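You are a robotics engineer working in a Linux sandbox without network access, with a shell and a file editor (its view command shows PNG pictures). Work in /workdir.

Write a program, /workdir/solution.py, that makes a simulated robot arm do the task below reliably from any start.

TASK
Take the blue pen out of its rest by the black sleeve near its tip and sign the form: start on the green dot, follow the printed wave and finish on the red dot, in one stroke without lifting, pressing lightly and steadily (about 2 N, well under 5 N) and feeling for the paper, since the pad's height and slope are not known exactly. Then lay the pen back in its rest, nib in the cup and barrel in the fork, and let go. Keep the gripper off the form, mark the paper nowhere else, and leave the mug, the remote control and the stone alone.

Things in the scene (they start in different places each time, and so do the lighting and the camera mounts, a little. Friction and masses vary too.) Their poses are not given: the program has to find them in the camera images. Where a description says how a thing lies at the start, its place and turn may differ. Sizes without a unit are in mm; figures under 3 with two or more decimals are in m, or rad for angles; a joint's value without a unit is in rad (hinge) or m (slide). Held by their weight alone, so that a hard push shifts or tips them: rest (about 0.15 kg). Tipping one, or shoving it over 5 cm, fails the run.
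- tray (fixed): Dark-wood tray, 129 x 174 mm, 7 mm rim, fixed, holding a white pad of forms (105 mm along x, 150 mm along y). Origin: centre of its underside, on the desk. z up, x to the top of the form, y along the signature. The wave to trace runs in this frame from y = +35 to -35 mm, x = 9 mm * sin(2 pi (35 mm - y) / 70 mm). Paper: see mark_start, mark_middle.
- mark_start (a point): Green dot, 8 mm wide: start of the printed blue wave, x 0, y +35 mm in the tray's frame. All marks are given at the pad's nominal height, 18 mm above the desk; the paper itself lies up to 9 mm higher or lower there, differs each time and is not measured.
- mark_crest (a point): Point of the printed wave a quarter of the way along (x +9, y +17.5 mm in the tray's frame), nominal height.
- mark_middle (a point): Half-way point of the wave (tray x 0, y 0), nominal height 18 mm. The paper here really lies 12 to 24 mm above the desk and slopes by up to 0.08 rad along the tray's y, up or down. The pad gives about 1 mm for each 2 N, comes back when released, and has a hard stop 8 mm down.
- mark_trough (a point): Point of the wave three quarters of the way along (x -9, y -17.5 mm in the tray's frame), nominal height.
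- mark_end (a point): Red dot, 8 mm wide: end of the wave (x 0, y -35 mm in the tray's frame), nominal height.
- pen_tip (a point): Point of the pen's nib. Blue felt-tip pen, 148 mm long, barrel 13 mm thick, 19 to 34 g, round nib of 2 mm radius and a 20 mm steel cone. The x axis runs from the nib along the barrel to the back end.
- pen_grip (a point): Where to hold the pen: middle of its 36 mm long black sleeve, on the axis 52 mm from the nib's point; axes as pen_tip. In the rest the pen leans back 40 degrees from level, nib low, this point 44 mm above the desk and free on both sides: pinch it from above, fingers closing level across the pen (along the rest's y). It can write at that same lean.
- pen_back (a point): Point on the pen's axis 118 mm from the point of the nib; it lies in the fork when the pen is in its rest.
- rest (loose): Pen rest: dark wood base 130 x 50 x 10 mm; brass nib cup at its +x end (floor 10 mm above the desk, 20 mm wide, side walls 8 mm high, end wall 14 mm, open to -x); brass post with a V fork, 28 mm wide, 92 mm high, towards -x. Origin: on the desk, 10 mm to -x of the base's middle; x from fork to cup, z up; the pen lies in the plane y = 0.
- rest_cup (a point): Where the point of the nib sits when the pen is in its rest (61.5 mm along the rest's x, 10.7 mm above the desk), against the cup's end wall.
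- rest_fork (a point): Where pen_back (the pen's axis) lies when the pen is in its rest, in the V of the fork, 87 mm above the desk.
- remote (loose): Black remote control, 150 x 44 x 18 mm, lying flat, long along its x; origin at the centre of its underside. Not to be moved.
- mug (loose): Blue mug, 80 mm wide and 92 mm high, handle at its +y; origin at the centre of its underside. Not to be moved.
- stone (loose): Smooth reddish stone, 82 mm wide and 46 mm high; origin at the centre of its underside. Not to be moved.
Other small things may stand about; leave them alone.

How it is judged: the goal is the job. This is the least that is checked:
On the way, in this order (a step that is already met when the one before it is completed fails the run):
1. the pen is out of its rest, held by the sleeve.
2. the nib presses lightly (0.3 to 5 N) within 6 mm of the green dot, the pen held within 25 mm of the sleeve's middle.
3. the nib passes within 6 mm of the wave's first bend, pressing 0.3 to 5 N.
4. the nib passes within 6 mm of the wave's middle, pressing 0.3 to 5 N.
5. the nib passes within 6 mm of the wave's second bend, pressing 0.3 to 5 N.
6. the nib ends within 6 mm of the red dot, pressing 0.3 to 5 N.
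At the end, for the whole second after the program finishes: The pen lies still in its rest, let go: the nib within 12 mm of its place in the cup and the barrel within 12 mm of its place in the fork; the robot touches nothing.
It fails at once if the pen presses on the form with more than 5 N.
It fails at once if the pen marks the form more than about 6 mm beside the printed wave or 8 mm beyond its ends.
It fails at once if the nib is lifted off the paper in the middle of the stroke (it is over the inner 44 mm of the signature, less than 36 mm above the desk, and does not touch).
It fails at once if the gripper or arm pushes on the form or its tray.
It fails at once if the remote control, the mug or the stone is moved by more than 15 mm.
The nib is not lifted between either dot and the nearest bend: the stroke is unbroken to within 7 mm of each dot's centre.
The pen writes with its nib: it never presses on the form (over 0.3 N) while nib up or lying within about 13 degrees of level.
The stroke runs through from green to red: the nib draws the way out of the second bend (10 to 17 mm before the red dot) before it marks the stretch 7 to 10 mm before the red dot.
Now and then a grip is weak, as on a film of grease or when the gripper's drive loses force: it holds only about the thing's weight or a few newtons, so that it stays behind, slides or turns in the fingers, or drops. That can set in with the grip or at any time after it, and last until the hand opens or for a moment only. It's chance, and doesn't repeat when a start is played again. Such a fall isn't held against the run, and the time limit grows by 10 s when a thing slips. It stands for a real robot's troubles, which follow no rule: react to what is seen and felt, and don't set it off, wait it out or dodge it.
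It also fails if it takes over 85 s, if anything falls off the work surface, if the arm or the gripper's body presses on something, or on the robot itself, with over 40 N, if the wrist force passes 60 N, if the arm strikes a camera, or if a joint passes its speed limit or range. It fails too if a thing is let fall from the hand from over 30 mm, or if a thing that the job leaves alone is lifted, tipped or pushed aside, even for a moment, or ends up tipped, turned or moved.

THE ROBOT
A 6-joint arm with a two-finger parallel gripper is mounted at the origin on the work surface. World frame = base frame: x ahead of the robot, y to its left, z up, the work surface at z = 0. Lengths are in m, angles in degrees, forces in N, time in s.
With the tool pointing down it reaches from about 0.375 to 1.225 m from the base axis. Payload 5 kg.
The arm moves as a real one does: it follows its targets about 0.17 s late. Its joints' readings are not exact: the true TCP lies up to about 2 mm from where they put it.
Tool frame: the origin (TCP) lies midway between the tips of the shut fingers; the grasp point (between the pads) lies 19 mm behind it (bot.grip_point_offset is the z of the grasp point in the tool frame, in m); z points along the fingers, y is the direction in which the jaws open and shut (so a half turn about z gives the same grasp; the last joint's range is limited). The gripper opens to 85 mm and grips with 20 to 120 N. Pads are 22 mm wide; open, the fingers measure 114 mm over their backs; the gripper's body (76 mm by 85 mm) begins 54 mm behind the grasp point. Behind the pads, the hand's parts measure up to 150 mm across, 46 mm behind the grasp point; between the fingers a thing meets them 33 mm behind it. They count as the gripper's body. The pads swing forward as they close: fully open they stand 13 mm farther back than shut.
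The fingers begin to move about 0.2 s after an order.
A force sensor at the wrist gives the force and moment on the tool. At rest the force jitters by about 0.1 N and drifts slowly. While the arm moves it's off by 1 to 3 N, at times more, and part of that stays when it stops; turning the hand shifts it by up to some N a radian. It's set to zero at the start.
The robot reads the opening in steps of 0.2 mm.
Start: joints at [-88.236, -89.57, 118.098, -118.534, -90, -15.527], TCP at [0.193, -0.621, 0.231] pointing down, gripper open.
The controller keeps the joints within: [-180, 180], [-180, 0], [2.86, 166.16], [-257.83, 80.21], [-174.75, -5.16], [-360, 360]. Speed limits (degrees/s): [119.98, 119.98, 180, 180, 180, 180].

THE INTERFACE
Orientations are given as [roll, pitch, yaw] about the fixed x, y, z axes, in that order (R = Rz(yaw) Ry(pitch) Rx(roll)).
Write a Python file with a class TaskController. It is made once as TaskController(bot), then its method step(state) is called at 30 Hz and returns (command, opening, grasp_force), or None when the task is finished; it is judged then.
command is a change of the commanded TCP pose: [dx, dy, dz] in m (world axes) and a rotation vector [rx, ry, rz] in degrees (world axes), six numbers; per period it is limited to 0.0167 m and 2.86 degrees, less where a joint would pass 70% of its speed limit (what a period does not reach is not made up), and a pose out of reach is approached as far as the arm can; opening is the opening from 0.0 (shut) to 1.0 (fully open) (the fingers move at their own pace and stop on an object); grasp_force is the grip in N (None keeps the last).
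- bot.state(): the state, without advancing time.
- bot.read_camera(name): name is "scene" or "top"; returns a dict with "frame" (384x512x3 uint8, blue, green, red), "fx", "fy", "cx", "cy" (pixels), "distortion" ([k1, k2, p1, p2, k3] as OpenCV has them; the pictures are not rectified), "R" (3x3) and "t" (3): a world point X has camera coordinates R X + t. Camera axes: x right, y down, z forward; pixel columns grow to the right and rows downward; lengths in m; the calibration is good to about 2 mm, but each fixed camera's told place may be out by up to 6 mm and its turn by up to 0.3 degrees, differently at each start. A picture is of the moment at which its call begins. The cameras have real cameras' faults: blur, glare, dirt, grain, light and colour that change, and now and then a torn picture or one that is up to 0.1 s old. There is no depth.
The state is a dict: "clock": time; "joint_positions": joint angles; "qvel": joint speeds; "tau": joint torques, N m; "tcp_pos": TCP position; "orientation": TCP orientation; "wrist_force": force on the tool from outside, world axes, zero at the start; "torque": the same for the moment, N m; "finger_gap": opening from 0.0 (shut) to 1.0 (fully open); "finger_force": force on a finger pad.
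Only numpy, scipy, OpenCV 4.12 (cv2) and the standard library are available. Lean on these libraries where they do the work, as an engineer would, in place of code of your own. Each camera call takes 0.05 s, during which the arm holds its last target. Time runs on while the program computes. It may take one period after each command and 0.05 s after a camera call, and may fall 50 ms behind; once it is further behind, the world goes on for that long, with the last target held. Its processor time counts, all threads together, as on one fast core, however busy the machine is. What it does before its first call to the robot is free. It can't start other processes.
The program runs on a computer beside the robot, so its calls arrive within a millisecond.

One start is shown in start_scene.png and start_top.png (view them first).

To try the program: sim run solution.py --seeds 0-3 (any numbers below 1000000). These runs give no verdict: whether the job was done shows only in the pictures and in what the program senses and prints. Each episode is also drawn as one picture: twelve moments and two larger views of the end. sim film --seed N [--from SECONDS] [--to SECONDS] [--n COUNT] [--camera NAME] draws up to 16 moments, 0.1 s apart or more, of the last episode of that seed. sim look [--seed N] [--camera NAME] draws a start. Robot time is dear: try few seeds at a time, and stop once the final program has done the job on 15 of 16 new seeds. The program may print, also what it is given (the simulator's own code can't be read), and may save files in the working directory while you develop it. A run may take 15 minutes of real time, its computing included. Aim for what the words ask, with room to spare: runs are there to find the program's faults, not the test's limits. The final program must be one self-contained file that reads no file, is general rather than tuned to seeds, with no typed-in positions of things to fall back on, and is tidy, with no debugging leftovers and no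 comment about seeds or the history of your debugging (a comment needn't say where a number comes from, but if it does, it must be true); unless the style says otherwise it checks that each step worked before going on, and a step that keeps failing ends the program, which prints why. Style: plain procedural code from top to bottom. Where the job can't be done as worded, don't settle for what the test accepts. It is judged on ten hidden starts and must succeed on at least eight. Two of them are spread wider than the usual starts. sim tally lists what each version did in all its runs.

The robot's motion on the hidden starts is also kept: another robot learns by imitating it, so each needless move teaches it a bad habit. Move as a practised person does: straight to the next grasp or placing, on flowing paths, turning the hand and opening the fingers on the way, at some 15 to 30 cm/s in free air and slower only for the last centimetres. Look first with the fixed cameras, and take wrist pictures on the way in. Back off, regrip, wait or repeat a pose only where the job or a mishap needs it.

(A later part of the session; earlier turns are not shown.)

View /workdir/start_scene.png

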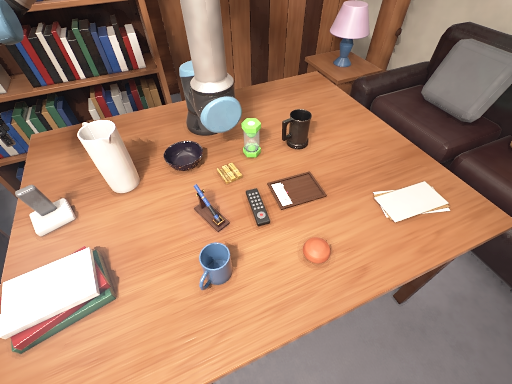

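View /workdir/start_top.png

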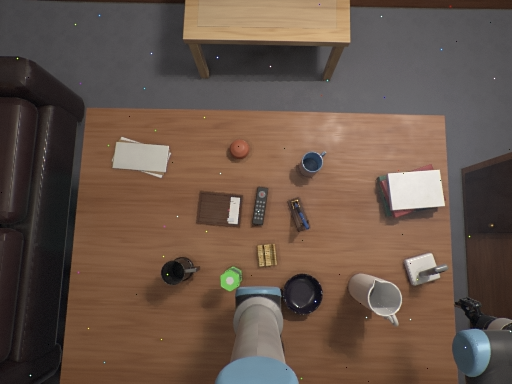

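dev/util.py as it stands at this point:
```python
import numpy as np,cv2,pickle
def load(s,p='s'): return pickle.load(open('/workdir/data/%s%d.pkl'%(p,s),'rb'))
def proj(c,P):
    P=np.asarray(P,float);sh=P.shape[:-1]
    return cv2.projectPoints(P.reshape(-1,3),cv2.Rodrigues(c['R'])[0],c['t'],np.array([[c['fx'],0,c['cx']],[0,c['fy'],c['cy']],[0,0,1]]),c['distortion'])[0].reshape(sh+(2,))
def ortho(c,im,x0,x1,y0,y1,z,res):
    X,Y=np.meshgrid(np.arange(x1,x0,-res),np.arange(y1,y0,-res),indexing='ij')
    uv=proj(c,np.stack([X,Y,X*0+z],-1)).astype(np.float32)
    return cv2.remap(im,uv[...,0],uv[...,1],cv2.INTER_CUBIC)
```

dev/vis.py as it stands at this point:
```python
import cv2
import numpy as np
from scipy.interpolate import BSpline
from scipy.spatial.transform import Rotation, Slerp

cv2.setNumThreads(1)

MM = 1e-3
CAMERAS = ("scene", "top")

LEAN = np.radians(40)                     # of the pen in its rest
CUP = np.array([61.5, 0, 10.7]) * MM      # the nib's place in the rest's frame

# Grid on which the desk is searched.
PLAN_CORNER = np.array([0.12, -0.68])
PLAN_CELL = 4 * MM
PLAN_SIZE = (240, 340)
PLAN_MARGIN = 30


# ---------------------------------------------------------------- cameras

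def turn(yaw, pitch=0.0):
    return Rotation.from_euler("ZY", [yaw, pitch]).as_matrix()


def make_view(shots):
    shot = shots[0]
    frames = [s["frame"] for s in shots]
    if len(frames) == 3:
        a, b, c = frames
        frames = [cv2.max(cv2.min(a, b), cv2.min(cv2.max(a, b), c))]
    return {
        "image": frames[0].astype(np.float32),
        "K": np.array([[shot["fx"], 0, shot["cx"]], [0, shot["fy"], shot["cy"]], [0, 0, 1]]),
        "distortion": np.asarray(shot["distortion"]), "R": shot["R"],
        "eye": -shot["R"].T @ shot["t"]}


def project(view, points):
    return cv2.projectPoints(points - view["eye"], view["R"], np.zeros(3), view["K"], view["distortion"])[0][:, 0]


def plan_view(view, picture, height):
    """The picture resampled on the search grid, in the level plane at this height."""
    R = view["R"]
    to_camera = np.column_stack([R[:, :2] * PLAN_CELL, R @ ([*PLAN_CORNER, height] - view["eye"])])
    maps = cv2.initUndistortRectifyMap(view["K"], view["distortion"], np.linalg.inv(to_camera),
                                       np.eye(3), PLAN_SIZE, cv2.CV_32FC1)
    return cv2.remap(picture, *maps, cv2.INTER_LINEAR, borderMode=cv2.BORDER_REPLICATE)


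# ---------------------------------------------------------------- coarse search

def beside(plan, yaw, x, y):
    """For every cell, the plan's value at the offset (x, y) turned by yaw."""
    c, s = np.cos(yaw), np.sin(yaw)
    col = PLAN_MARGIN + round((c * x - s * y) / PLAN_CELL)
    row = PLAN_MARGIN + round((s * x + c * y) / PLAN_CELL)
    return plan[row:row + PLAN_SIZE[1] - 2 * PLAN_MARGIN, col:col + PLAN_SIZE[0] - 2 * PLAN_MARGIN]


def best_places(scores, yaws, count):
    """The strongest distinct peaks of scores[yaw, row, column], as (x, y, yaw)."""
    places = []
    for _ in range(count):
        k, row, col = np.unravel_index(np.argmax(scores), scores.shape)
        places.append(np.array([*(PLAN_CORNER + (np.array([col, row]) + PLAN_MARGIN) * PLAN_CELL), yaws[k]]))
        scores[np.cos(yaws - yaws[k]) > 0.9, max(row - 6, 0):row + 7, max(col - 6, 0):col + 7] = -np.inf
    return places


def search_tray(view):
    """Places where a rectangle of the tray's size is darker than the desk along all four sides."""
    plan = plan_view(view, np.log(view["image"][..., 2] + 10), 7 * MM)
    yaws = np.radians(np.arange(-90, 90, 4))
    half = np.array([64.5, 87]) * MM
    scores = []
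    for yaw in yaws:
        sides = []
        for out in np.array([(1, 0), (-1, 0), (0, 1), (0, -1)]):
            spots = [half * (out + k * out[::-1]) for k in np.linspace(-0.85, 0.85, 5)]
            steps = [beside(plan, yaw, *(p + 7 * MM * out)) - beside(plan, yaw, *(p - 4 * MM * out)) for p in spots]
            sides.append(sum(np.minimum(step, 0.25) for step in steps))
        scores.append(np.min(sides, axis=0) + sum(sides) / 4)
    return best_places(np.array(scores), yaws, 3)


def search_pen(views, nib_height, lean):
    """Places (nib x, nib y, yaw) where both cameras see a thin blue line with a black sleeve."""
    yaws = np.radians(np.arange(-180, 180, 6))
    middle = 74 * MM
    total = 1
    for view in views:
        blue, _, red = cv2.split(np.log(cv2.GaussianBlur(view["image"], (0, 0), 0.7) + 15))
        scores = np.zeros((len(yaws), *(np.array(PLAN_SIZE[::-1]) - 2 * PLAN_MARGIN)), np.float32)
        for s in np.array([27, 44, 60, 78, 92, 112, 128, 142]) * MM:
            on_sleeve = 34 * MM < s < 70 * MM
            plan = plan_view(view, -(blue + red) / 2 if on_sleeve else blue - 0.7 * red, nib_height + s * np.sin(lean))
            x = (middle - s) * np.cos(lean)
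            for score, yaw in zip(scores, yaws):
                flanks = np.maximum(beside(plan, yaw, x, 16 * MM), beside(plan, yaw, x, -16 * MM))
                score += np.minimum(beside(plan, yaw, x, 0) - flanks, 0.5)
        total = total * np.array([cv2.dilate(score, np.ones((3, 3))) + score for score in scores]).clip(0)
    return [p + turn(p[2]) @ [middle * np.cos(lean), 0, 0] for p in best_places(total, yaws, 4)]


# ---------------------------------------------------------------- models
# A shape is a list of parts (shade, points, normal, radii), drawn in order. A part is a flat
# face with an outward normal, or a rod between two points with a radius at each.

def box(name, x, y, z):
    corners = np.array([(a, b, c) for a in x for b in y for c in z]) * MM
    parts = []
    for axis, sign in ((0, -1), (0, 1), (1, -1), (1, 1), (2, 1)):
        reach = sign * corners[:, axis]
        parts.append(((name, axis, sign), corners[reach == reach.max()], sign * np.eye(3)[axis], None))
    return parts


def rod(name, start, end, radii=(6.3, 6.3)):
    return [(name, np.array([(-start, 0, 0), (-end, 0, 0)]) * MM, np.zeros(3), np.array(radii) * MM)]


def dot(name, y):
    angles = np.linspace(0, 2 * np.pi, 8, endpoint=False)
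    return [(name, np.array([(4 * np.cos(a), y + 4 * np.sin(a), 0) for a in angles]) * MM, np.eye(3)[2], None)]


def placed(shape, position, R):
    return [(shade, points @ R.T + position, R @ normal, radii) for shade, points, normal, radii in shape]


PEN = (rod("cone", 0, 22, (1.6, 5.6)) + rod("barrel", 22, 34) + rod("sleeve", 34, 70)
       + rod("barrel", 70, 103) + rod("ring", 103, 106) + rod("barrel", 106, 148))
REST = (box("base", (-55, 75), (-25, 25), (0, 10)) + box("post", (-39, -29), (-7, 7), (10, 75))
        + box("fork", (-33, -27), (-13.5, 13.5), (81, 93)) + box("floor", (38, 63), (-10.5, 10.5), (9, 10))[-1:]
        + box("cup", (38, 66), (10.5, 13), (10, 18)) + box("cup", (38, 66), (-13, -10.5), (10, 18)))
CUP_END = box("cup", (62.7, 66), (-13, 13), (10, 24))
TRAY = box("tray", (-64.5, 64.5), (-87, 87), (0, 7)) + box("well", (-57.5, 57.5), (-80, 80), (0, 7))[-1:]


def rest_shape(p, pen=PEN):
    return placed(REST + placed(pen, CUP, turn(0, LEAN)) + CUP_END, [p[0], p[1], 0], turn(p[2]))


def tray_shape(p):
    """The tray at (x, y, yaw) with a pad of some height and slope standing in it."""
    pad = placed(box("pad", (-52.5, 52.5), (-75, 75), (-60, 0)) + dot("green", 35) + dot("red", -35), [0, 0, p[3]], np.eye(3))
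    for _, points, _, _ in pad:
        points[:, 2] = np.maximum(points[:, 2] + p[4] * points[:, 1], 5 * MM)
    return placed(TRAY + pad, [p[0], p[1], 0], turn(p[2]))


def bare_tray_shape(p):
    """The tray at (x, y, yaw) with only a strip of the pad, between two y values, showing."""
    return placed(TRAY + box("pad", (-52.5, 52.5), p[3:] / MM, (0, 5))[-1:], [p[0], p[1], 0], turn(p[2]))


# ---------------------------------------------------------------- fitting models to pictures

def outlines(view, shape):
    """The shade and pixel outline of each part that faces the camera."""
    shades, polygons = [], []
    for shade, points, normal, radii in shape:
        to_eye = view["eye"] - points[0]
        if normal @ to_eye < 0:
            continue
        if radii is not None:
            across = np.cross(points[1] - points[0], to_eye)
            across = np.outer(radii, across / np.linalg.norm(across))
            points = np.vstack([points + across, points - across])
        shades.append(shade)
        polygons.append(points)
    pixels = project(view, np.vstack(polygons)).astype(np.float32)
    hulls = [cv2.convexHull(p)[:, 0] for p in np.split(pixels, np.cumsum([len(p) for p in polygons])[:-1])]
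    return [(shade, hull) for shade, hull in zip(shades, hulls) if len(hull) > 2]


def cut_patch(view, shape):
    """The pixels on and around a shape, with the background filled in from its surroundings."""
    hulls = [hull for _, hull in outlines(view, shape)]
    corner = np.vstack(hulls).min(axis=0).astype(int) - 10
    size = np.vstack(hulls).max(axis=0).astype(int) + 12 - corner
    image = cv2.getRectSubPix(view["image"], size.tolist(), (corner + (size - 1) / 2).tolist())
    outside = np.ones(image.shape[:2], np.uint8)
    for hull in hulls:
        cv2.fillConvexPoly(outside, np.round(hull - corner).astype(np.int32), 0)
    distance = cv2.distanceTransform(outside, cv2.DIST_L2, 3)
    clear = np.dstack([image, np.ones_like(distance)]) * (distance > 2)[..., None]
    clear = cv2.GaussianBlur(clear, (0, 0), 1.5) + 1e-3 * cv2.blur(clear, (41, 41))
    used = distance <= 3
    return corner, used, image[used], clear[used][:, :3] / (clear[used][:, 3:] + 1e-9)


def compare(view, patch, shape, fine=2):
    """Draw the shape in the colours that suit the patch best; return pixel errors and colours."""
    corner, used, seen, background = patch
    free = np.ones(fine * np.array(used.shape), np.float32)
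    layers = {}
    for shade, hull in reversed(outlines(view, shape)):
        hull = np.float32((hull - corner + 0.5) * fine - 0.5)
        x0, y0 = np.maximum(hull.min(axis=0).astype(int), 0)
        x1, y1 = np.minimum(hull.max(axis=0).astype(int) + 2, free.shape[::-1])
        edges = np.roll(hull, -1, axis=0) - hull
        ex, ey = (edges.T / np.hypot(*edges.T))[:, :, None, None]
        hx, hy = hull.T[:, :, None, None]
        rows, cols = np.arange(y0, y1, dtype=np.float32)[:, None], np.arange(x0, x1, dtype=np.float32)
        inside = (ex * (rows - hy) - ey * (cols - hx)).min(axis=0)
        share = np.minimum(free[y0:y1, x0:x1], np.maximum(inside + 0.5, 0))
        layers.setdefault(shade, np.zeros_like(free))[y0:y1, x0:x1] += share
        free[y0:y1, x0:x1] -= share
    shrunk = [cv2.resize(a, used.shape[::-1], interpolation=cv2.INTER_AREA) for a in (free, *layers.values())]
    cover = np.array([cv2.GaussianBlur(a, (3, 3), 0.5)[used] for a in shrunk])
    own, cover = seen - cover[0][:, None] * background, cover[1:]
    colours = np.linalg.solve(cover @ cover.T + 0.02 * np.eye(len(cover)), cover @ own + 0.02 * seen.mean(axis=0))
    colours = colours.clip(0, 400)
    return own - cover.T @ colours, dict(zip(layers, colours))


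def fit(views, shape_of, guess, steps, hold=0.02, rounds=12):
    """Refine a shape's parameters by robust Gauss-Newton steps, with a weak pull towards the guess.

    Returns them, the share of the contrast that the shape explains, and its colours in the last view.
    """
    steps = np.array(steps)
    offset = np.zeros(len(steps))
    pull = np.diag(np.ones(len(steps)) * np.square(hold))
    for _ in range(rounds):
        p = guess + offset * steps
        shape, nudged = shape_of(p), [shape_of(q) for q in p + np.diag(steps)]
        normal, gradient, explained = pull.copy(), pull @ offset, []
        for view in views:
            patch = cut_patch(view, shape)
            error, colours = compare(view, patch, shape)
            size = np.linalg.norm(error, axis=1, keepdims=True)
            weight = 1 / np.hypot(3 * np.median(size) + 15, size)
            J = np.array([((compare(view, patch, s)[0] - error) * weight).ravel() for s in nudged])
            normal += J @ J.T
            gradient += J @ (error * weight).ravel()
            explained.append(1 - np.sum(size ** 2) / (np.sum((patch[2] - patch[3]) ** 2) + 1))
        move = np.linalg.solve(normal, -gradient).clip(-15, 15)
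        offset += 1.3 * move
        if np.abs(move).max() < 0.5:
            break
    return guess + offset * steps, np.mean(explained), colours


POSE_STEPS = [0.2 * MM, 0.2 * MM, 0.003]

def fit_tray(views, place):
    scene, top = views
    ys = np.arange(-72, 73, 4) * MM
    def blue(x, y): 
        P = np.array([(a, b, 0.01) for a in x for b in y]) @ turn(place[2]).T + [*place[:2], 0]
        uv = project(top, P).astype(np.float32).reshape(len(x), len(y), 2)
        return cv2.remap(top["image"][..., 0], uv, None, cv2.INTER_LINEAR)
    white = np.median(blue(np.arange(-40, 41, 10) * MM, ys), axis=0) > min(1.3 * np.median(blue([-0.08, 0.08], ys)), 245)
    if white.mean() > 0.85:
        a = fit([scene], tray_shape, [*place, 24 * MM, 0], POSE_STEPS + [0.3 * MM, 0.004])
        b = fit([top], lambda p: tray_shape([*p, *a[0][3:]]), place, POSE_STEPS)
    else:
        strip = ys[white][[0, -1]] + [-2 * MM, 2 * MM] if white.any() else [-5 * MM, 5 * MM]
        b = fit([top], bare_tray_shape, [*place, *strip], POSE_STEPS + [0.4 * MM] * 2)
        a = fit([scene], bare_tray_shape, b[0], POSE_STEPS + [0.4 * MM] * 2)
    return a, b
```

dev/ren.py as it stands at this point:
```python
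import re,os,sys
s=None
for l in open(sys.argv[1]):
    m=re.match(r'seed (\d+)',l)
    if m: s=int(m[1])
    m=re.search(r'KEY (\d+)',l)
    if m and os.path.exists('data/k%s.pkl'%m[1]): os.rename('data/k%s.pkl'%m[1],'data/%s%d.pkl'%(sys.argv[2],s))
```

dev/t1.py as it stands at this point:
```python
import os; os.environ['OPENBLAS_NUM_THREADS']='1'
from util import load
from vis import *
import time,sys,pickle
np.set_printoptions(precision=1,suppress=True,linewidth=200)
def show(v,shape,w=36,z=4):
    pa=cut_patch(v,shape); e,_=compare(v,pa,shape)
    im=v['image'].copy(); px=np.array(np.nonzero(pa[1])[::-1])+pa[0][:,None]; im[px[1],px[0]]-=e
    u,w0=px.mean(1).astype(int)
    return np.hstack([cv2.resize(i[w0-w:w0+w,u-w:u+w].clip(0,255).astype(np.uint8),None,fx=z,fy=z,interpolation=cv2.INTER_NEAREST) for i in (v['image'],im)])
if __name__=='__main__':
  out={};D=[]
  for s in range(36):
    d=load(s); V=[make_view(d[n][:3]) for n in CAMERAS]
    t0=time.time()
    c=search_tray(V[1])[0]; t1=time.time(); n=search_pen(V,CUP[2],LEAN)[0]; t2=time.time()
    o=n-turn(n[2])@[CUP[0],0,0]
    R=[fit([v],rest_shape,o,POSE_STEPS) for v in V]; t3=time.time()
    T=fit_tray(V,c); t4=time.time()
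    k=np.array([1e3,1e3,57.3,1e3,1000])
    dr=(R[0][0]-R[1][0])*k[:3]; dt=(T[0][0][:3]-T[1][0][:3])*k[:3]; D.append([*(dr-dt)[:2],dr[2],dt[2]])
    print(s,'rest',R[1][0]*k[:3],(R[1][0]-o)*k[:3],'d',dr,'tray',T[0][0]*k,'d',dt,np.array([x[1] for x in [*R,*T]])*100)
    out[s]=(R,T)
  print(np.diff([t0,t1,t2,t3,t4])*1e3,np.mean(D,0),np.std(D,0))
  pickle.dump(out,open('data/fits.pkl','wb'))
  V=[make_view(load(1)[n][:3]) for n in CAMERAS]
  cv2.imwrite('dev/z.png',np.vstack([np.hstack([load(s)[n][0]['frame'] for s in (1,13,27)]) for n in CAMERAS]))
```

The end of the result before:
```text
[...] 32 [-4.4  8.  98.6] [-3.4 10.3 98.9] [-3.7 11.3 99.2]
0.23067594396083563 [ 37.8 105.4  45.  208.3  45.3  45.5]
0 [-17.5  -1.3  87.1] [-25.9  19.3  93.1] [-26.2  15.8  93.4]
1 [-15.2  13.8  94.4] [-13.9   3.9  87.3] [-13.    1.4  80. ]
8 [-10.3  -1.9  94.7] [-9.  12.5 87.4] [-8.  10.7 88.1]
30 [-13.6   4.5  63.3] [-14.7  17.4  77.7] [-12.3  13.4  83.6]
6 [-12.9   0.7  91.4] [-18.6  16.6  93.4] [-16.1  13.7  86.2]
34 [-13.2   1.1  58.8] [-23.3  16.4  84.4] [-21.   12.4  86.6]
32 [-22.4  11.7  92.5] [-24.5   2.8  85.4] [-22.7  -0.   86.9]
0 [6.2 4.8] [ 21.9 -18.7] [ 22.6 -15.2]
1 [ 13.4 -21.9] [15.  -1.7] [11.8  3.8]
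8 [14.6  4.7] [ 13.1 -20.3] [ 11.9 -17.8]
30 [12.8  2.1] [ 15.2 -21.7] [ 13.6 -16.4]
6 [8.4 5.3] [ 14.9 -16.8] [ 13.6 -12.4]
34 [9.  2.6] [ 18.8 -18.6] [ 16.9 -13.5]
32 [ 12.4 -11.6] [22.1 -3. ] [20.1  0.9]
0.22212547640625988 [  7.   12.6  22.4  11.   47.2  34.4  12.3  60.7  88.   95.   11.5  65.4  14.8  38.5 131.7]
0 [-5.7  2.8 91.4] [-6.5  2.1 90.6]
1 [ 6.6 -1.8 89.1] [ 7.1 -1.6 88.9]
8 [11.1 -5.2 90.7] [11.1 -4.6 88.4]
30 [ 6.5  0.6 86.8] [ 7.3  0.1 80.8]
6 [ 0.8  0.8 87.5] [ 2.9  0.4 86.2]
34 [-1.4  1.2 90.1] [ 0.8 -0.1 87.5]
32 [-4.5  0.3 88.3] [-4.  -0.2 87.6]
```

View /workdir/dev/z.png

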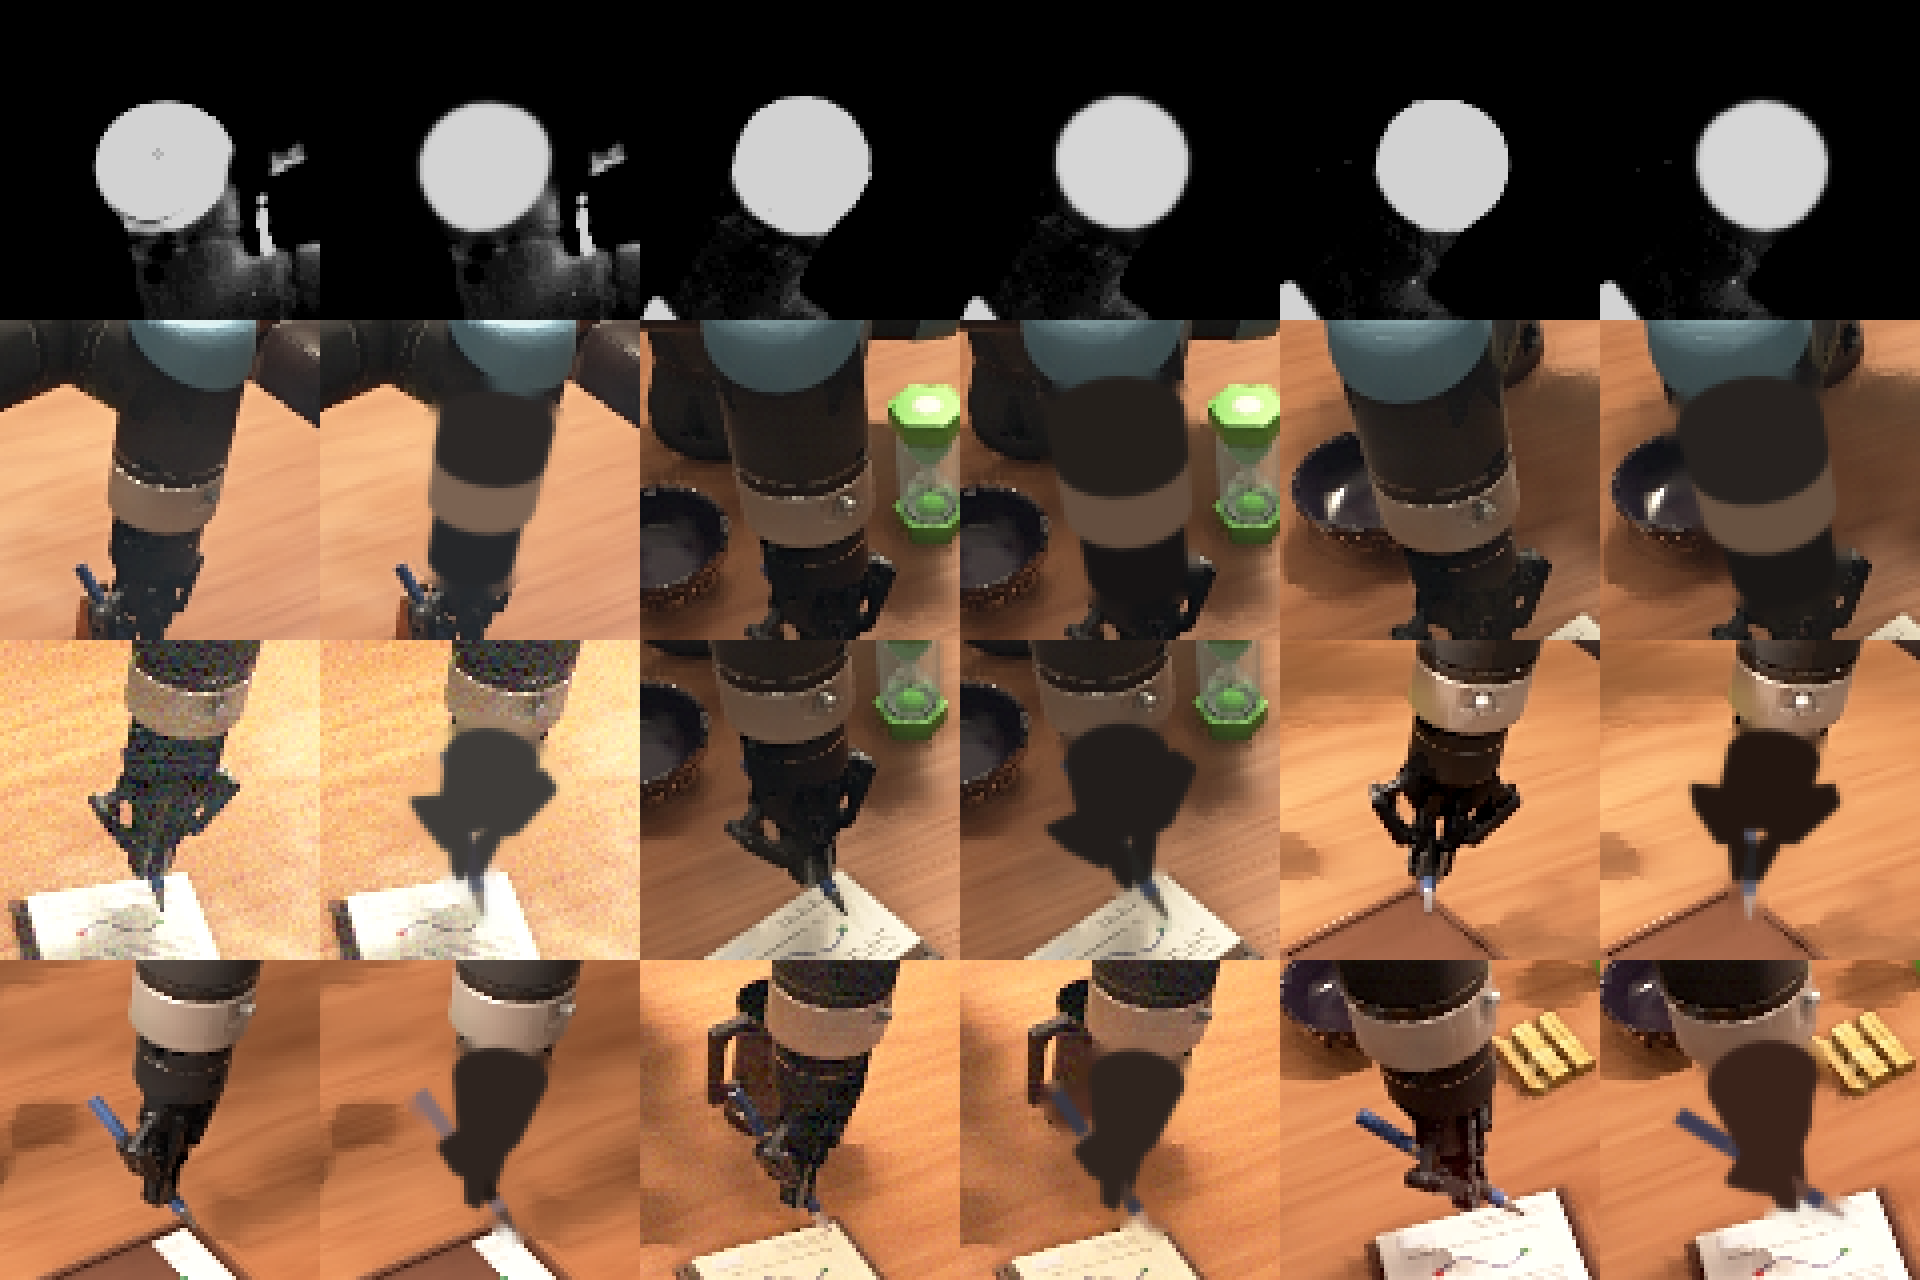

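```bash
cd /workdir; python3 - <<'E'
v=open('dev/vis.py').read()
search=v[v.index('def project('):v.index('# ---------------------------------------------------------------- models')]
fitting=v[v.index('# ---------------------------------------------------------------- fitting'):v.index('POSE_STEPS =')]
search=search.replace('(nib x, nib y, yaw)','(sleeve x, sleeve y, yaw)').replace("[middle * np.cos(lean), 0, 0]","[(middle - SLEEVE) * np.cos(lean), 0, 0]")
search=search.replace('''def plan_view''','''def sample(view, picture, points):
    """The picture's values at a table (rows x columns x 3) of world points."""
    pixels = project(view, points.reshape(-1, 3)).astype(np.float32)
    return cv2.remap(picture, pixels.reshape(*points.shape[:2], 2), None, cv2.INTER_LINEAR)


def plan_view''')
head='''"""Take the pen from its rest, trace the wave on the form at about 2 N, and lay the pen back.

The tray, the rest and the pen are found by fitting simple 3-D models to the fixed cameras'
pictures. The cameras' placement error is removed by finding the arm's own wrist in the same
pictures. The paper is found and followed with the wrist force sensor. The sequence is in job().
"""
from collections import deque

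import cv2
import numpy as np
from scipy.interpolate import BSpline
from scipy.spatial.transform import Rotation

cv2.setNumThreads(1)

MM = 1e-3
PERIOD = 1 / 30
UP = np.array([0.0, 0.0, 1.0])

# The pen's frame has its origin in the middle of the sleeve and x towards the nib. The hand's
# frame has its origin at the TCP, z towards the wrist and y along the jaws' travel. A "hold" is
# the pen's pose in the hand's frame: (x, z, lean).
HAND_TO_TOOL = np.diag([1.0, -1.0, -1.0])
SLEEVE = 52 * MM                          # from the nib to the middle of the sleeve
LEAN = np.radians(40)                     # of the pen in its rest
SEAT = np.array([21.7, 0, 44.1]) * MM     # the sleeve's place in the rest's frame
GOOD_HOLD = np.array([0, 18.7 * MM, LEAN])

FULL_OPENING = 85 * MM
OPENING = 36 * MM
GRIP_FORCE = 60
WRITING_FORCE = 2.0
TRAVEL_SPEED = 0.27
WRITING_SPEED = 14 * MM
FEELING_SPEED = 4.5 * MM
CLEAR_HEIGHT = 0.33                       # above whatever stands about on the desk
LOWEST_PAPER = 6 * MM
ATTEMPTS = 5

# Grid on which the desk is searched.
PLAN_CORNER = np.array([0.12, -0.68])
PLAN_CELL = 4 * MM
PLAN_SIZE = (240, 340)
PLAN_MARGIN = 30

POSE_STEPS = [0.2 * MM, 0.2 * MM, 0.003]  # fitting steps for two lengths and an angle

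arm = {}    # the robot, its latest state and its commanded pose
site = {}   # what has been found out about the cameras and the things


class Failure(Exception):
    """The job cannot go on."""


def turn(yaw, pitch=0.0):
    return Rotation.from_euler("ZY", [yaw, pitch]).as_matrix()


def on_desk(p):
    return np.array([p[0], p[1], 0.0])


def hand_frame(state):
    return Rotation.from_euler("xyz", state["orientation"], degrees=True).as_matrix() @ HAND_TO_TOOL


# ---------------------------------------------------------------- cameras

def look(name, careful=True):
    """A camera's view. A careful one is the median of three pictures, against grain and tears."""
    shot = arm["bot"].read_camera(name)
    image = shot["frame"]
    if careful:
        second, third = (arm["bot"].read_camera(name)["frame"] for _ in range(2))
        image = np.clip(image, np.minimum(second, third), np.maximum(second, third))
    return {"image": image.astype(np.float32), "R": shot["R"], "eye": -shot["R"].T @ shot["t"],
            "K": np.array([[shot["fx"], 0, shot["cx"]], [0, shot["fy"], shot["cy"]], [0, 0, 1]]),
            "distortion": np.asarray(shot["distortion"])}


'''
models='''# ---------------------------------------------------------------- models
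# A shape is a list of parts (shade, points, normal, radii), drawn in order. A part is a flat face
# with an outward normal, a convex solid, or a rod between two points with a radius at each.
# The helpers take sizes in mm.

def box(name, x, y, z):
    corners = np.array([(a, b, c) for a in x for b in y for c in z]) * MM
    parts = []
    for axis, sign in ((0, -1), (0, 1), (1, -1), (1, 1), (2, 1)):
        reach = sign * corners[:, axis]
        parts.append(((name, axis, sign), corners[reach == reach.max()], sign * np.eye(3)[axis], None))
    return parts


def solid(name, points):
    return [(name, np.array(points) * MM, np.zeros(3), None)]


def sheet(name, x, y, z):
    return solid(name, [(a, b, z) for a in x for b in y])


def circle(radius, z, y=0):
    return [(radius * np.cos(a), y + radius * np.sin(a), z) for a in np.linspace(0, 2 * np.pi, 20, endpoint=False)]


def pen_part(name, start, end, radii=(6.3, 6.3)):
    ends = np.array([(SLEEVE - s * MM, 0, 0) for s in (start, end)])
    return [(name, ends, np.zeros(3), np.array(radii) * MM)]


def finger(side):
    """One finger and its linkage, shut on the pen."""
    tip = [(8, 6, 0), (8, 13, 0), (8, 6, 45), (8, 23, 45)]
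    linkage = [(12, 10, 45), (12, 34, 45), (12, 61, 86), (12, 61, 95), (12, 20, 90)]
    return [part for corners in (tip, linkage)
            for part in solid("hand", [(k * x, side * y, z) for x, y, z in corners for k in (-1, 1)])]


def placed(shape, position, R):
    return [(shade, points @ R.T + position, R @ normal, radii) for shade, points, normal, radii in shape]


PEN = (pen_part("cone", 0, 22, (1.6, 5.6)) + pen_part("barrel", 22, 34) + pen_part("sleeve", 34, 70)
       + pen_part("barrel", 70, 103) + pen_part("ring", 103, 106) + pen_part("barrel", 106, 148))
REST = (box("base", (-55, 75), (-25, 25), (0, 10)) + box("post", (-39, -29), (-7, 7), (10, 75))
        + box("fork", (-33, -27), (-13.5, 13.5), (81, 93)) + sheet("floor", (38, 63), (-10.5, 10.5), 10)
        + box("cup", (38, 66), (10.5, 13), (10, 18)) + box("cup", (38, 66), (-13, -10.5), (10, 18))
        + placed(PEN, SEAT, turn(0, LEAN)) + box("cup", (62.7, 66), (-13, 13), (10, 24)))
TRAY = box("tray", (-64.5, 64.5), (-87, 87), (0, 7)) + sheet("well", (-57.5, 57.5), (-80, 80), 7)
PAD = (box("pad", (-52.5, 52.5), (-75, 75), (-60, 0))
       + solid("green", circle(4, 0, 35)) + solid("red", circle(4, 0, -35)))
WRIST = (solid("hand", circle(37.8, 125) + circle(37.8, 180)) + solid("collar", circle(44.5, 180) + circle(44.5, 222))
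         + solid("wrist", circle(45, 222) + circle(45, 232)))
PALM = solid("hand", [(0.4 * x, y, z) for x, y, z in circle(38, 66)] + circle(37.5, 130))
FINGERS = {side: finger(side) for side in (-1, 1)}


def rest_shape(p):
    """The rest at (x, y, yaw) with the pen in it."""
    return placed(REST, on_desk(p), turn(p[2]))


def tray_shape(p):
    """The tray and its pad, given (x, y, yaw, pad height, pad slope)."""
    pad = placed(PAD, p[3] * UP, np.eye(3))
    for _, points, _, _ in pad:
        points[:, 2] = np.maximum(points[:, 2] + p[4] * points[:, 1], 5 * MM)
    return placed(TRAY + pad, on_desk(p), turn(p[2]))


def held_shape(hold):
    """The hand holding the pen, in the hand's frame, drawn for a camera on its -y side."""
    return FINGERS[1] + placed(PEN, [hold[0], 0, hold[1]], turn(0, hold[2])) + PALM + FINGERS[-1]


'''
tail='''# ---------------------------------------------------------------- finding things

def blueness(colour):
    return (colour[..., 0] - colour[..., 2]) / (colour[..., 0] + colour[..., 2] + 40)


def shows_pen(result):
    """Whether a fit is good and has found a blue barrel."""
    _, explained, colours = result
    return explained > 0.55 and blueness(colours["barrel"]) > 0.03


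def fit_from_afar(view, shape_of, guess, steps):
    """The best fit among three starts along the line of sight, where an oblique view is least sure."""
    along = on_desk(view["eye"]) - on_desk(guess)
    nudge = np.r_[along[:2] / np.linalg.norm(along), np.zeros(len(guess) - 2)]
    return max((fit([view], shape_of, guess + d * MM * nudge, steps) for d in (-7, 0, 7)), key=lambda r: r[1])


def find_rest(scene, top):
    """The rest's (x, y, yaw) as the scene camera has it, and the shift that makes the top camera agree."""
    candidates = [fit([top], rest_shape, place - turn(place[2]) @ on_desk(SEAT), POSE_STEPS, rounds=2)
                  for place in search_pen([scene, top], SEAT[2] - SLEEVE * np.sin(LEAN), LEAN)]
    for guess, _, _ in sorted(candidates, key=lambda r: -r[1]):
        above = fit([top], rest_shape, guess, POSE_STEPS)[0]
        result = fit_from_afar(scene, rest_shape, above, POSE_STEPS)
        if shows_pen(result):
            oblique = result[0]
            return np.r_[oblique[:2], (oblique[2] + above[2]) / 2], on_desk(oblique - above)
    raise Failure("the pen was not found in its rest")


def paper_shows(view, place):
    """Whether the middle of the tray is paler than the desk around it."""
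    spots = np.array([[(x, y, 15) for y in range(-25, 26, 5)] for x in (-95, 95, -15, 15)]) * MM
    blue = sample(view, view["image"][..., 0], spots @ turn(place[2]).T + on_desk(place))
    return np.median(blue[2:]) > min(1.15 * np.median(blue[:2]), 245)


def find_form(scene, top):
    """The form's centre according to each camera, its yaw, and the rough height of the green dot."""
    place = search_tray(top)
    if not (paper_shows(top, place) or paper_shows(scene, place)):
        raise Failure("there is no paper to sign: the tray shows bare wood where the wave should be")
    steps = POSE_STEPS + [0.3 * MM, 0.004]
    oblique, explained, colours = fit_from_afar(scene, tray_shape, np.r_[place, 24 * MM, 0], steps)
    above = fit([top], lambda p: tray_shape([*p, *oblique[3:]]), place, POSE_STEPS)[0]
    if explained < 0.7 or np.linalg.norm(on_desk(oblique - above)) > 15 * MM:
        raise Failure("the cameras do not agree on where the form is")
    yaw, slope = (oblique[2] + above[2]) / 2, oblique[4]
    if (colours["green"] - colours["red"]) @ [0, 1, -1] < -30:
        yaw, slope = yaw + np.pi, -slope
    return {"scene": on_desk(oblique), "top": on_desk(above), "yaw": yaw, "height": oblique[3] + 35 * MM * slope}


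def survey():
    """Find the rest and the form, with fresh pictures if that fails."""
    for tries_left in (2, 1, 0):
        scene, top = look("scene"), look("top")
        try:
            rest, top_shift = find_rest(scene, top)
            top["eye"] += top_shift
            site.update(rest=rest, form=find_form(scene, top), eye=scene["eye"], top_shift=top_shift,
                        error=top_shift / 2)
            return
        except Failure:
            if not tries_left:
                raise


def pen_in_rest():
    """The pen's pose (x, y, z, yaw, lean) when it lies in the rest, as the scene camera has it."""
    rest = site["rest"]
    return np.r_[on_desk(rest) + turn(rest[2]) @ SEAT, rest[2], LEAN]


def check_rest():
    """Whether the pen lies in its rest. Notes where the rest stands now."""
    result = fit([look("scene")], rest_shape, site["rest"], POSE_STEPS)
    if shows_pen(result):
        site["rest"] = result[0]
    return shows_pen(result)


def find_loose_pen():
    """The pose (x, y, z, yaw, lean) of a pen that lies anywhere on the desk or on a thing."""
    views = [look("top"), look("scene")]
    views[0]["eye"] += site["top_shift"]
    results = []
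    for height, lean in ((6 * MM, 0), (26 * MM, 0), (5 * MM, 0.25), (11 * MM, LEAN)):
        for x, y, yaw in search_pen(views, height, lean)[:2]:
            results.append(fit(views, lambda p: placed(PEN, p[:3], turn(*p[3:])),
                               [x, y, height + SLEEVE * np.sin(lean), yaw, lean], [0.2 * MM] * 3 + [0.003] * 2))
    results = [result for result in results if shows_pen(result)]
    if not results:
        raise Failure("the pen was lost and cannot be seen")
    return max(results, key=lambda r: r[1])[0]


def camera_error(view):
    """The level offset between where the scene camera sees the wrist and where the joints put it."""
    state = arm["bot"].state()
    wrist = placed(WRIST, state["tcp_pos"], hand_frame(state))
    error, explained, _ = fit([view], lambda p: placed(wrist, on_desk(p), np.eye(3)), site["error"][:2], [0.3 * MM] * 2)
    if explained < 0.4 or np.linalg.norm(error - site["error"][:2]) > 14 * MM:
        print("the wrist was not seen clearly; keeping the camera correction")
        return site["error"]
    return on_desk(error)


def measure_hold(view, error, guess=None):
    """The pen's pose in a hand that stands side-on to the scene camera."""
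    state = arm["bot"].state()
    origin, frame = state["tcp_pos"] + error, hand_frame(state)
    if guess is None:
        # The barrel is blue on both sides of the sleeve, and nothing is beyond its ends.
        stations = SLEEVE - np.array([26, 30, 114, 124, 134, 143, 14, 42, 155]) * MM
        weights = np.array([1, 1, 1, 1, 1, 1, -0.5, -0.5, -1])
        holds = np.array([GOOD_HOLD + [x * MM, z * MM, np.radians(a)]
                          for x in range(-20, 21, 4) for z in range(-32, 13, 4) for a in range(-132, 31, 3)])
        x, z, lean = holds.T[:, :, None]
        spots = np.dstack([x + stations * np.cos(lean), 0 * x * stations, z - stations * np.sin(lean)])
        blue = blueness(cv2.GaussianBlur(view["image"], (0, 0), 0.8)).clip(0)
        guess = holds[np.argmax(sample(view, blue, spots @ frame.T + origin) @ weights)]
    return fit([view], lambda p: placed(held_shape(p), origin, frame), guess, POSE_STEPS)[0]


def nib_in_hand(hold):
    return np.array([hold[0], 0, hold[1]]) + turn(0, hold[2]) @ [SLEEVE, 0, 0]


def has_slipped(hold, before):
    return abs(hold[2] - before[2]) > np.radians(3.5) or np.linalg.norm(hold[:2] - before[:2]) > 6 * MM


# ---------------------------------------------------------------- moving and feeling
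# These are generators: each value they yield is one period's command.

def command(position, frame=None):
    frame = arm["frame"] if frame is None else frame
    change = np.r_[position - arm["position"], Rotation.from_matrix(frame @ arm["frame"].T).as_rotvec(degrees=True)]
    arm.update(position=np.array(position), frame=frame)
    yield change, arm["opening"] / FULL_OPENING, GRIP_FORCE


def wait(seconds, until=lambda: False):
    for _ in range(round(seconds / PERIOD)):
        if until():
            break
        yield from command(arm["position"])


def settle():
    yield from wait(0.6, lambda: np.linalg.norm(arm["state"]["tcp_pos"] - arm["position"]) < 1 * MM)


def move(points, frame=None, speed=TRAVEL_SPEED, creep=0.0, until=lambda: False):
    """Follow a smooth curve, guided by the points, to the last of them, turning the hand on the way.

    The last `creep` metres are gone slowly. Returns False if `until` cut the move short.
    """
    points = np.array([arm["position"], *points])
    degree = min(3, len(points) - 1)
    knots = np.pad(np.linspace(0, 1, len(points) - degree + 1), degree, mode="edge")
    curve = BSpline(knots, points, degree)(np.linspace(0, 1, 200))
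    along = np.r_[0, np.cumsum(np.linalg.norm(np.diff(curve, axis=0), axis=1))]
    start = arm["frame"]
    twist = Rotation.from_matrix((start if frame is None else frame) @ start.T).as_rotvec()

    creep = min(creep, along[-1])
    fast = int(max((along[-1] - creep) / speed, np.linalg.norm(twist) / 1.0) / PERIOD) + 1
    slow = int(creep / (25 * MM) / PERIOD) + 1
    strides = np.convolve([(along[-1] - creep) / fast] * fast + [creep / slow] * slow, EASING)
    turned = np.cumsum(np.convolve(np.r_[np.hanning(fast + 2)[1:-1], np.zeros(slow)], EASING))
    for distance, share in zip(np.cumsum(strides), turned / turned[-1]):
        if until():
            return False
        position = np.array([np.interp(distance, along, axis) for axis in curve.T])
        yield from command(position, Rotation.from_rotvec(share * twist).as_matrix() @ start)
    return True


def arch(target, height):
    """Guide points that rise straight up to a height, cross over and come straight down on the target."""
    here = arm["position"]
    first, last = (on_desk(p) + max(height, p[2]) * UP for p in (here, target))
    return [(here + first) / 2, first, last, (last + target) / 2, target]


def gripping():
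    """Whether something as thick as the pen is between the fingers."""
    return 7 * MM < arm["state"]["finger_gap"] * FULL_OPENING < 17 * MM


def grip_failing():
    return not gripping() or arm["state"]["finger_force"] < GRIP_FORCE / 2


def unloaded_force():
    """The sensor's upward reading over the last second or so, before any fresh contact."""
    return np.median(list(arm["forces"])[:-8])


def bumped():
    return arm["forces"][-1] - unloaded_force() > 2.5 + 12 * arm["speed"]


# ---------------------------------------------------------------- the steps of the job

def side_on(place):
    """The upright hand frame in which the scene camera sees both ends of the held pen."""
    x, y, _ = site["eye"] - place
    return turn(np.arctan2(y, x) + np.radians(65))


def pick(pen, in_rest):
    """Pinch the pen by its sleeve. Returns whether the grip is sound."""
    frame = turn(pen[3], np.clip(pen[4] - LEAN, -0.25, 0.25))
    target = pen[:3] - frame[:, 2] * (GOOD_HOLD[1] if in_rest else 8 * MM)
    above = target - site["error"] + 25 * MM * UP
    here = arm["position"]
    arm["opening"] = OPENING
    if np.linalg.norm(on_desk(above - here)) > 0.15:
        way = [on_desk(here + k * (above - here)) + CLEAR_HEIGHT * UP for k in (0.1, 0.6)] + [above + 0.2 * UP, above]
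    else:
        way = [above + 0.1 * UP, above]
    yield from move(way, frame)
    yield from settle()

    error = camera_error(look("scene"))
    if in_rest:
        site["error"] = error
    target = target - error
    if not (yield from move([target + 12 * MM * UP, target], speed=0.08 if in_rest else 0.02, until=bumped)):
        yield from move([arm["state"]["tcp_pos"] + 3 * MM * UP])
    arm["opening"] = 0
    yield from wait(1.5, lambda: not grip_failing())
    yield from wait(0.1)
    return not grip_failing()


def touch_down(nib, error, hold):
    """Lower the nib until it meets the paper. Returns the unloaded force, or None if the pen slips."""
    next_look = 26 * MM
    while arm["forces"][-1] - unloaded_force() < 0.9:
        height = arm["state"]["tcp_pos"][2] + nib[2]
        if grip_failing():
            return None
        if height < LOWEST_PAPER:
            site["trouble"] = "no paper was felt under the green dot"
            return None
        if height < next_look:
            # A weakly held pen turns away from the paper before it can be felt.
            next_look = height - 2.5 * MM
            if all(has_slipped(measure_hold(look("scene", careful), error, hold), hold) for careful in (False, True)):
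                return None
        yield from command(arm["position"] - FEELING_SPEED * PERIOD * UP)
    return unloaded_force()


def trace(path, unloaded):
    """Lead the TCP along a path while its height keeps the writing force. Returns whether it got through."""
    along = np.r_[0, np.cumsum(np.linalg.norm(np.diff(path, axis=0), axis=1))]
    first_height = height = arm["state"]["tcp_pos"][2]
    distance = speed = slope = 0.0
    forces = []
    for _ in range(round(20 / PERIOD)):
        force = arm["forces"][-1] - unloaded
        excess = force - WRITING_FORCE
        if forces or force > 0.8 * WRITING_FORCE:
            forces.append(force)
            speed += 0.25 * (WRITING_SPEED * np.clip(2.5 - 1.5 * abs(excess), 0, 1) - speed)
        stride = speed * PERIOD
        distance += stride
        if distance > along[-1] + 0.25 * WRITING_SPEED:    # the arm has caught up with the path's end
            print(f"signed, pressing {np.mean(forces):.1f} N ({min(forces):.1f} to {max(forces):.1f} N)")
            return True
        sunk = first_height - height > 3 * MM + 0.1 * distance
        if sunk or not gripping() or max(forces[-8:], default=1) < 0.4:
            return False
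        if distance < along[-1]:
            slope += 4 * excess * stride
            height += slope * stride
        height += 1.3 * MM * excess * PERIOD
        x, y = (np.interp(distance, along, axis) for axis in path.T[:2])
        yield from command(np.array([x, y, height + 0.08 * MM * excess]))
    return False


def sign():
    """Carry the pen to the form and draw the wave. Returns whether that worked."""
    form = site["form"]
    wave = np.array([(9 * np.sin(2 * np.pi * s), 35 - 70 * s, 0) for s in np.linspace(0, 1, 100)]) * MM
    wave = wave @ turn(form["yaw"]).T
    frame = side_on(form["top"])
    above = form["top"] - site["error"] + wave[0] + 65 * MM * UP - frame @ nib_in_hand(GOOD_HOLD)
    if not (yield from move(arch(above, 0.14), frame, until=grip_failing)):
        return False
    yield from settle()

    view = look("scene")
    error = camera_error(view)
    hold = measure_hold(view, error)
    if has_slipped(hold, GOOD_HOLD):
        return False
    nib = frame @ nib_in_hand(GOOD_HOLD)
    path = (form["scene"] - error + form["top"] - site["error"]) / 2 + wave - nib
    start = path[0] + np.clip(form["height"] + 8 * MM, 20 * MM, 34 * MM) * UP
    if not (yield from move([start], speed=0.08, creep=2 * MM, until=grip_failing)):
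        return False
    unloaded = yield from touch_down(nib, error, hold)
    return unloaded is not None and (yield from trace(path, unloaded))


def inspect_hold():
    """Take a slipped pen high above the rest and see how it lies in the hand."""
    place = on_desk(pen_in_rest()) + 0.17 * UP
    if not (yield from move(arch(place, place[2]), side_on(place), until=lambda: not gripping())):
        return None
    yield from settle()
    view = look("scene")
    return measure_hold(view, camera_error(view))


def put_back(hold):
    """Bring the pen into its rest. A hold of None is unknown and is measured first."""
    for _ in range(3):
        if hold is None:
            hold = yield from inspect_hold()
        if not gripping():
            return
        pen = pen_in_rest()
        frame = turn(pen[3], LEAN - hold[2])
        seat = pen[:3] - site["error"] - frame @ [hold[0], 0, hold[1]]
        # The nib comes down well short of the cup's end wall and only then moves up to it.
        short, seated = (seat + turn(pen[3]) @ offset * MM for offset in ([-7, 0, 8], [-1.5, 0, 1.5]))
        if (yield from move(arch(short, 0.14) + [seated], frame, creep=20 * MM,
                            until=lambda: bumped() or not gripping() or (hold is GOOD_HOLD and grip_failing()))):
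            return
        if np.linalg.norm(arm["state"]["tcp_pos"] - seated) < 5 * MM:
            return
        yield from move([arm["state"]["tcp_pos"] + 10 * MM * UP])
        hold = None
    raise Failure("the pen does not go into its rest")


def let_go():
    """Open the fingers and draw the hand back until the scene camera sees the whole pen."""
    arm["opening"] = OPENING
    yield from wait(1.5, lambda: arm["state"]["finger_gap"] * FULL_OPENING > 22 * MM)
    here = arm["position"]
    away = on_desk(here - site["eye"])
    end = on_desk(here) + 0.04 * away / np.linalg.norm(away) + 0.19 * UP
    yield from move([here + arm["frame"][:, 2] * 0.7 * max(end[2] - here[2], 0), end])


def job():
    home, home_frame = on_desk(arm["position"]) + CLEAR_HEIGHT * UP, arm["frame"]
    survey()
    in_rest, signed = True, False
    for _ in range(ATTEMPTS):
        if in_rest:
            if (yield from pick(pen_in_rest(), True)):
                signed = yield from sign()
                if not signed:
                    print("the signing was broken off")
                yield from put_back(GOOD_HOLD if signed else None)
        else:
            print("the pen is not in its rest; looking for it")
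            yield from move(arch(home, CLEAR_HEIGHT), home_frame)
            yield from pick(find_loose_pen(), False)
            yield from put_back(None)
        yield from let_go()
        in_rest = check_rest()
        if in_rest and signed:
            print("the pen is back in its rest")
            return
        if in_rest and "trouble" in site:
            raise Failure(site["trouble"])
    raise Failure(f"the job was not finished after {ATTEMPTS} grasps")


class TaskController:
    """Runs job() one period at a time."""

    def __init__(self, bot):
        state = bot.state()
        site.clear()
        arm.update(bot=bot, state=state, position=np.array(state["tcp_pos"]), frame=hand_frame(state),
                   opening=FULL_OPENING, forces=deque([0.0] * 45, maxlen=45))
        self.commands = job()

    def step(self, state):
        arm.update(speed=np.linalg.norm(state["tcp_pos"] - arm["state"]["tcp_pos"]) / PERIOD, state=state)
        arm["forces"].append(state["wrist_force"][2])
        try:
            return next(self.commands, None)
        except Failure as failure:
            print("stopped:", failure)
            return None
'''
search=search.replace("Places where a rectangle","The place (x, y, yaw) where a rectangle").replace("return best_places(np.array(scores), yaws, 3)","return best_places(np.array(scores), yaws, 1)[0]")
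head=head.replace("ATTEMPTS = 5\n","ATTEMPTS = 5\nEASING = np.hanning(14)[1:-1] / 6.5       # smooths each change of speed over 0.4 s\n")
fitting=fitting.replace("hold=0.02, ","").replace("pull = np.diag(np.ones(len(steps)) * np.square(hold))","pull = 4e-4 * np.eye(len(steps))")
open('solution.py','w').write(head+search+models+fitting+tail)
E
cat > dev/harness.py <<'E'


# ======== development harness (not part of the solution)
import pickle, inspect
np.set_printoptions(precision=1,suppress=True,linewidth=200)
LOG={'states':[],'looks':[],'marks':[],'calls':[]}
def _wrap(n,k=None):
    f=globals()[n]
    if inspect.isgeneratorfunction(f):
        def g(*a,**kw):
            t=arm['state']['clock']; LOG['marks'].append((n,t)); r=yield from f(*a,**kw); LOG['calls'].append((n,t,a,r))
            print('%.1f-%.1f'%(t,arm['state']['clock']),n,r,'nibz %.1f'%(arm['state']['tcp_pos'][2]*1e3-14.7)); return r
    else:
        def g(*a,**kw):
            r=f(*a,**kw); LOG['calls'].append((n,len(LOG['looks'])-1,None,r)); print('  %.1f'%arm['bot'].state()['clock'],n,r*np.array(k) if k else r); return r
    globals()[n]=g
for _n in ('pick','sign','touch_down','trace','inspect_hold','put_back','let_go','lay_down'):
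    if _n in globals(): _wrap(_n)
_wrap('camera_error',1e3);_wrap('measure_hold',[1e3,1e3,57.3]);_wrap('check_rest');_wrap('find_loose_pen',[1e3]*3+[57.3]*2)
_look=look
def look(name,careful=True):
    v=_look(name,careful); LOG['looks'].append((name,dict(v,image=v['image'].astype(np.uint8),eye=v['eye'].copy()),arm['bot'].state())); return v
_step=TaskController.step
INJECT=lambda r,st:r
def step(s,st):
    LOG['states'].append((st,arm['position']))
    r=_step(s,st)
    if r is None:
        LOG['site']=dict(site)
        if 'form' in site: print('form h %.1f'%(site['form']['height']*1e3))
        ff=[(round(b[0]['clock'],1),round(b[0]['finger_force'])) for a,b in zip(LOG['states'],LOG['states'][1:]) if a[0]['finger_force']>45>b[0]['finger_force']]
        print('force drops',ff)
        key='%08d'%(int(abs(float(np.sum(LOG['looks'][0][1]['eye'])))*1e9)%10**8); print('KEY',key)
        pickle.dump(LOG,open('data/k%s.pkl'%key,'wb')); return r
    return INJECT(r,st)
TaskController.step=step
E
cat > dev/go.sh <<'E'
cd /workdir; cat solution.py dev/harness.py $2 > dev/logged.py; sim run dev/logged.py --seeds $1 > dev/run.log; python3 dev/ren.py dev/run.log r; cat dev/run.log >> dev/all.log; grep -v -e KEY -e printed: dev/run.log | sed 's/(forces.*limit)//'
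E
cat > dev/off.py <<'E'
import os,sys; os.environ['OPENBLAS_NUM_THREADS']='1'; sys.path.insert(0,'/workdir'); sys.dont_write_bytecode=True
from util import load
import solution as S, numpy as np, time, cv2
np.set_printoptions(precision=1,suppress=True,linewidth=200)
class Bot:
    def __init__(s,d): s.d=d; s.i=0
    def read_camera(s,n): s.i+=1; return s.d[n][s.i%5]
    def state(s): return s.d['state']
if __name__=='__main__':
  for s in range(int(sys.argv[1]),int(sys.argv[2])):
    S.arm['bot']=Bot(load(s)); t=time.time()
    try:
        S.survey(); f=S.site['form']; print(s,S.site['rest']*[1e3,1e3,57.3],S.site['top_shift'][:2]*1e3,f['top'][:2]*1e3,(f['scene']-f['top'])[:2]*1e3,'%.1f h %.1f  %.2fs'%(f['yaw']*57.3,f['height']*1e3,time.time()-t))
    except S.Failure as e: print(s,e)
E
python3 dev/off.py 0 36
```

```text
Traceback (most recent call last):
  File "/workdir/dev/off.py", line 13, in <module>
    S.survey(); f=S.site['form']; print(s,S.site['rest']*[1e3,1e3,57.3],S.site['top_shift'][:2]*1e3,f['top'][:2]*1e3,(f['scene']-f['top'])[:2]*1e3,'%.1f h %.1f  %.2fs'%(f['yaw']*57.3,f['height']*1e3,time.time()-t))
    ~~~~~~~~^^
  File "/workdir/solution.py", line 384, in survey
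    site.update(rest=rest, form=find_form(scene, top), eye=scene["eye"], top_shift=top_shift,
                                ~~~~~~~~~^^^^^^^^^^^^
  File "/workdir/solution.py", line 369, in find_form
    if explained < 0.7 or np.linalg.norm(on_desk(oblique - above)) > 15 * MM:
                                                 ~~~~~~~~^~~~~~~
ValueError: operands could not be broadcast together with shapes (5,) (3,)
```

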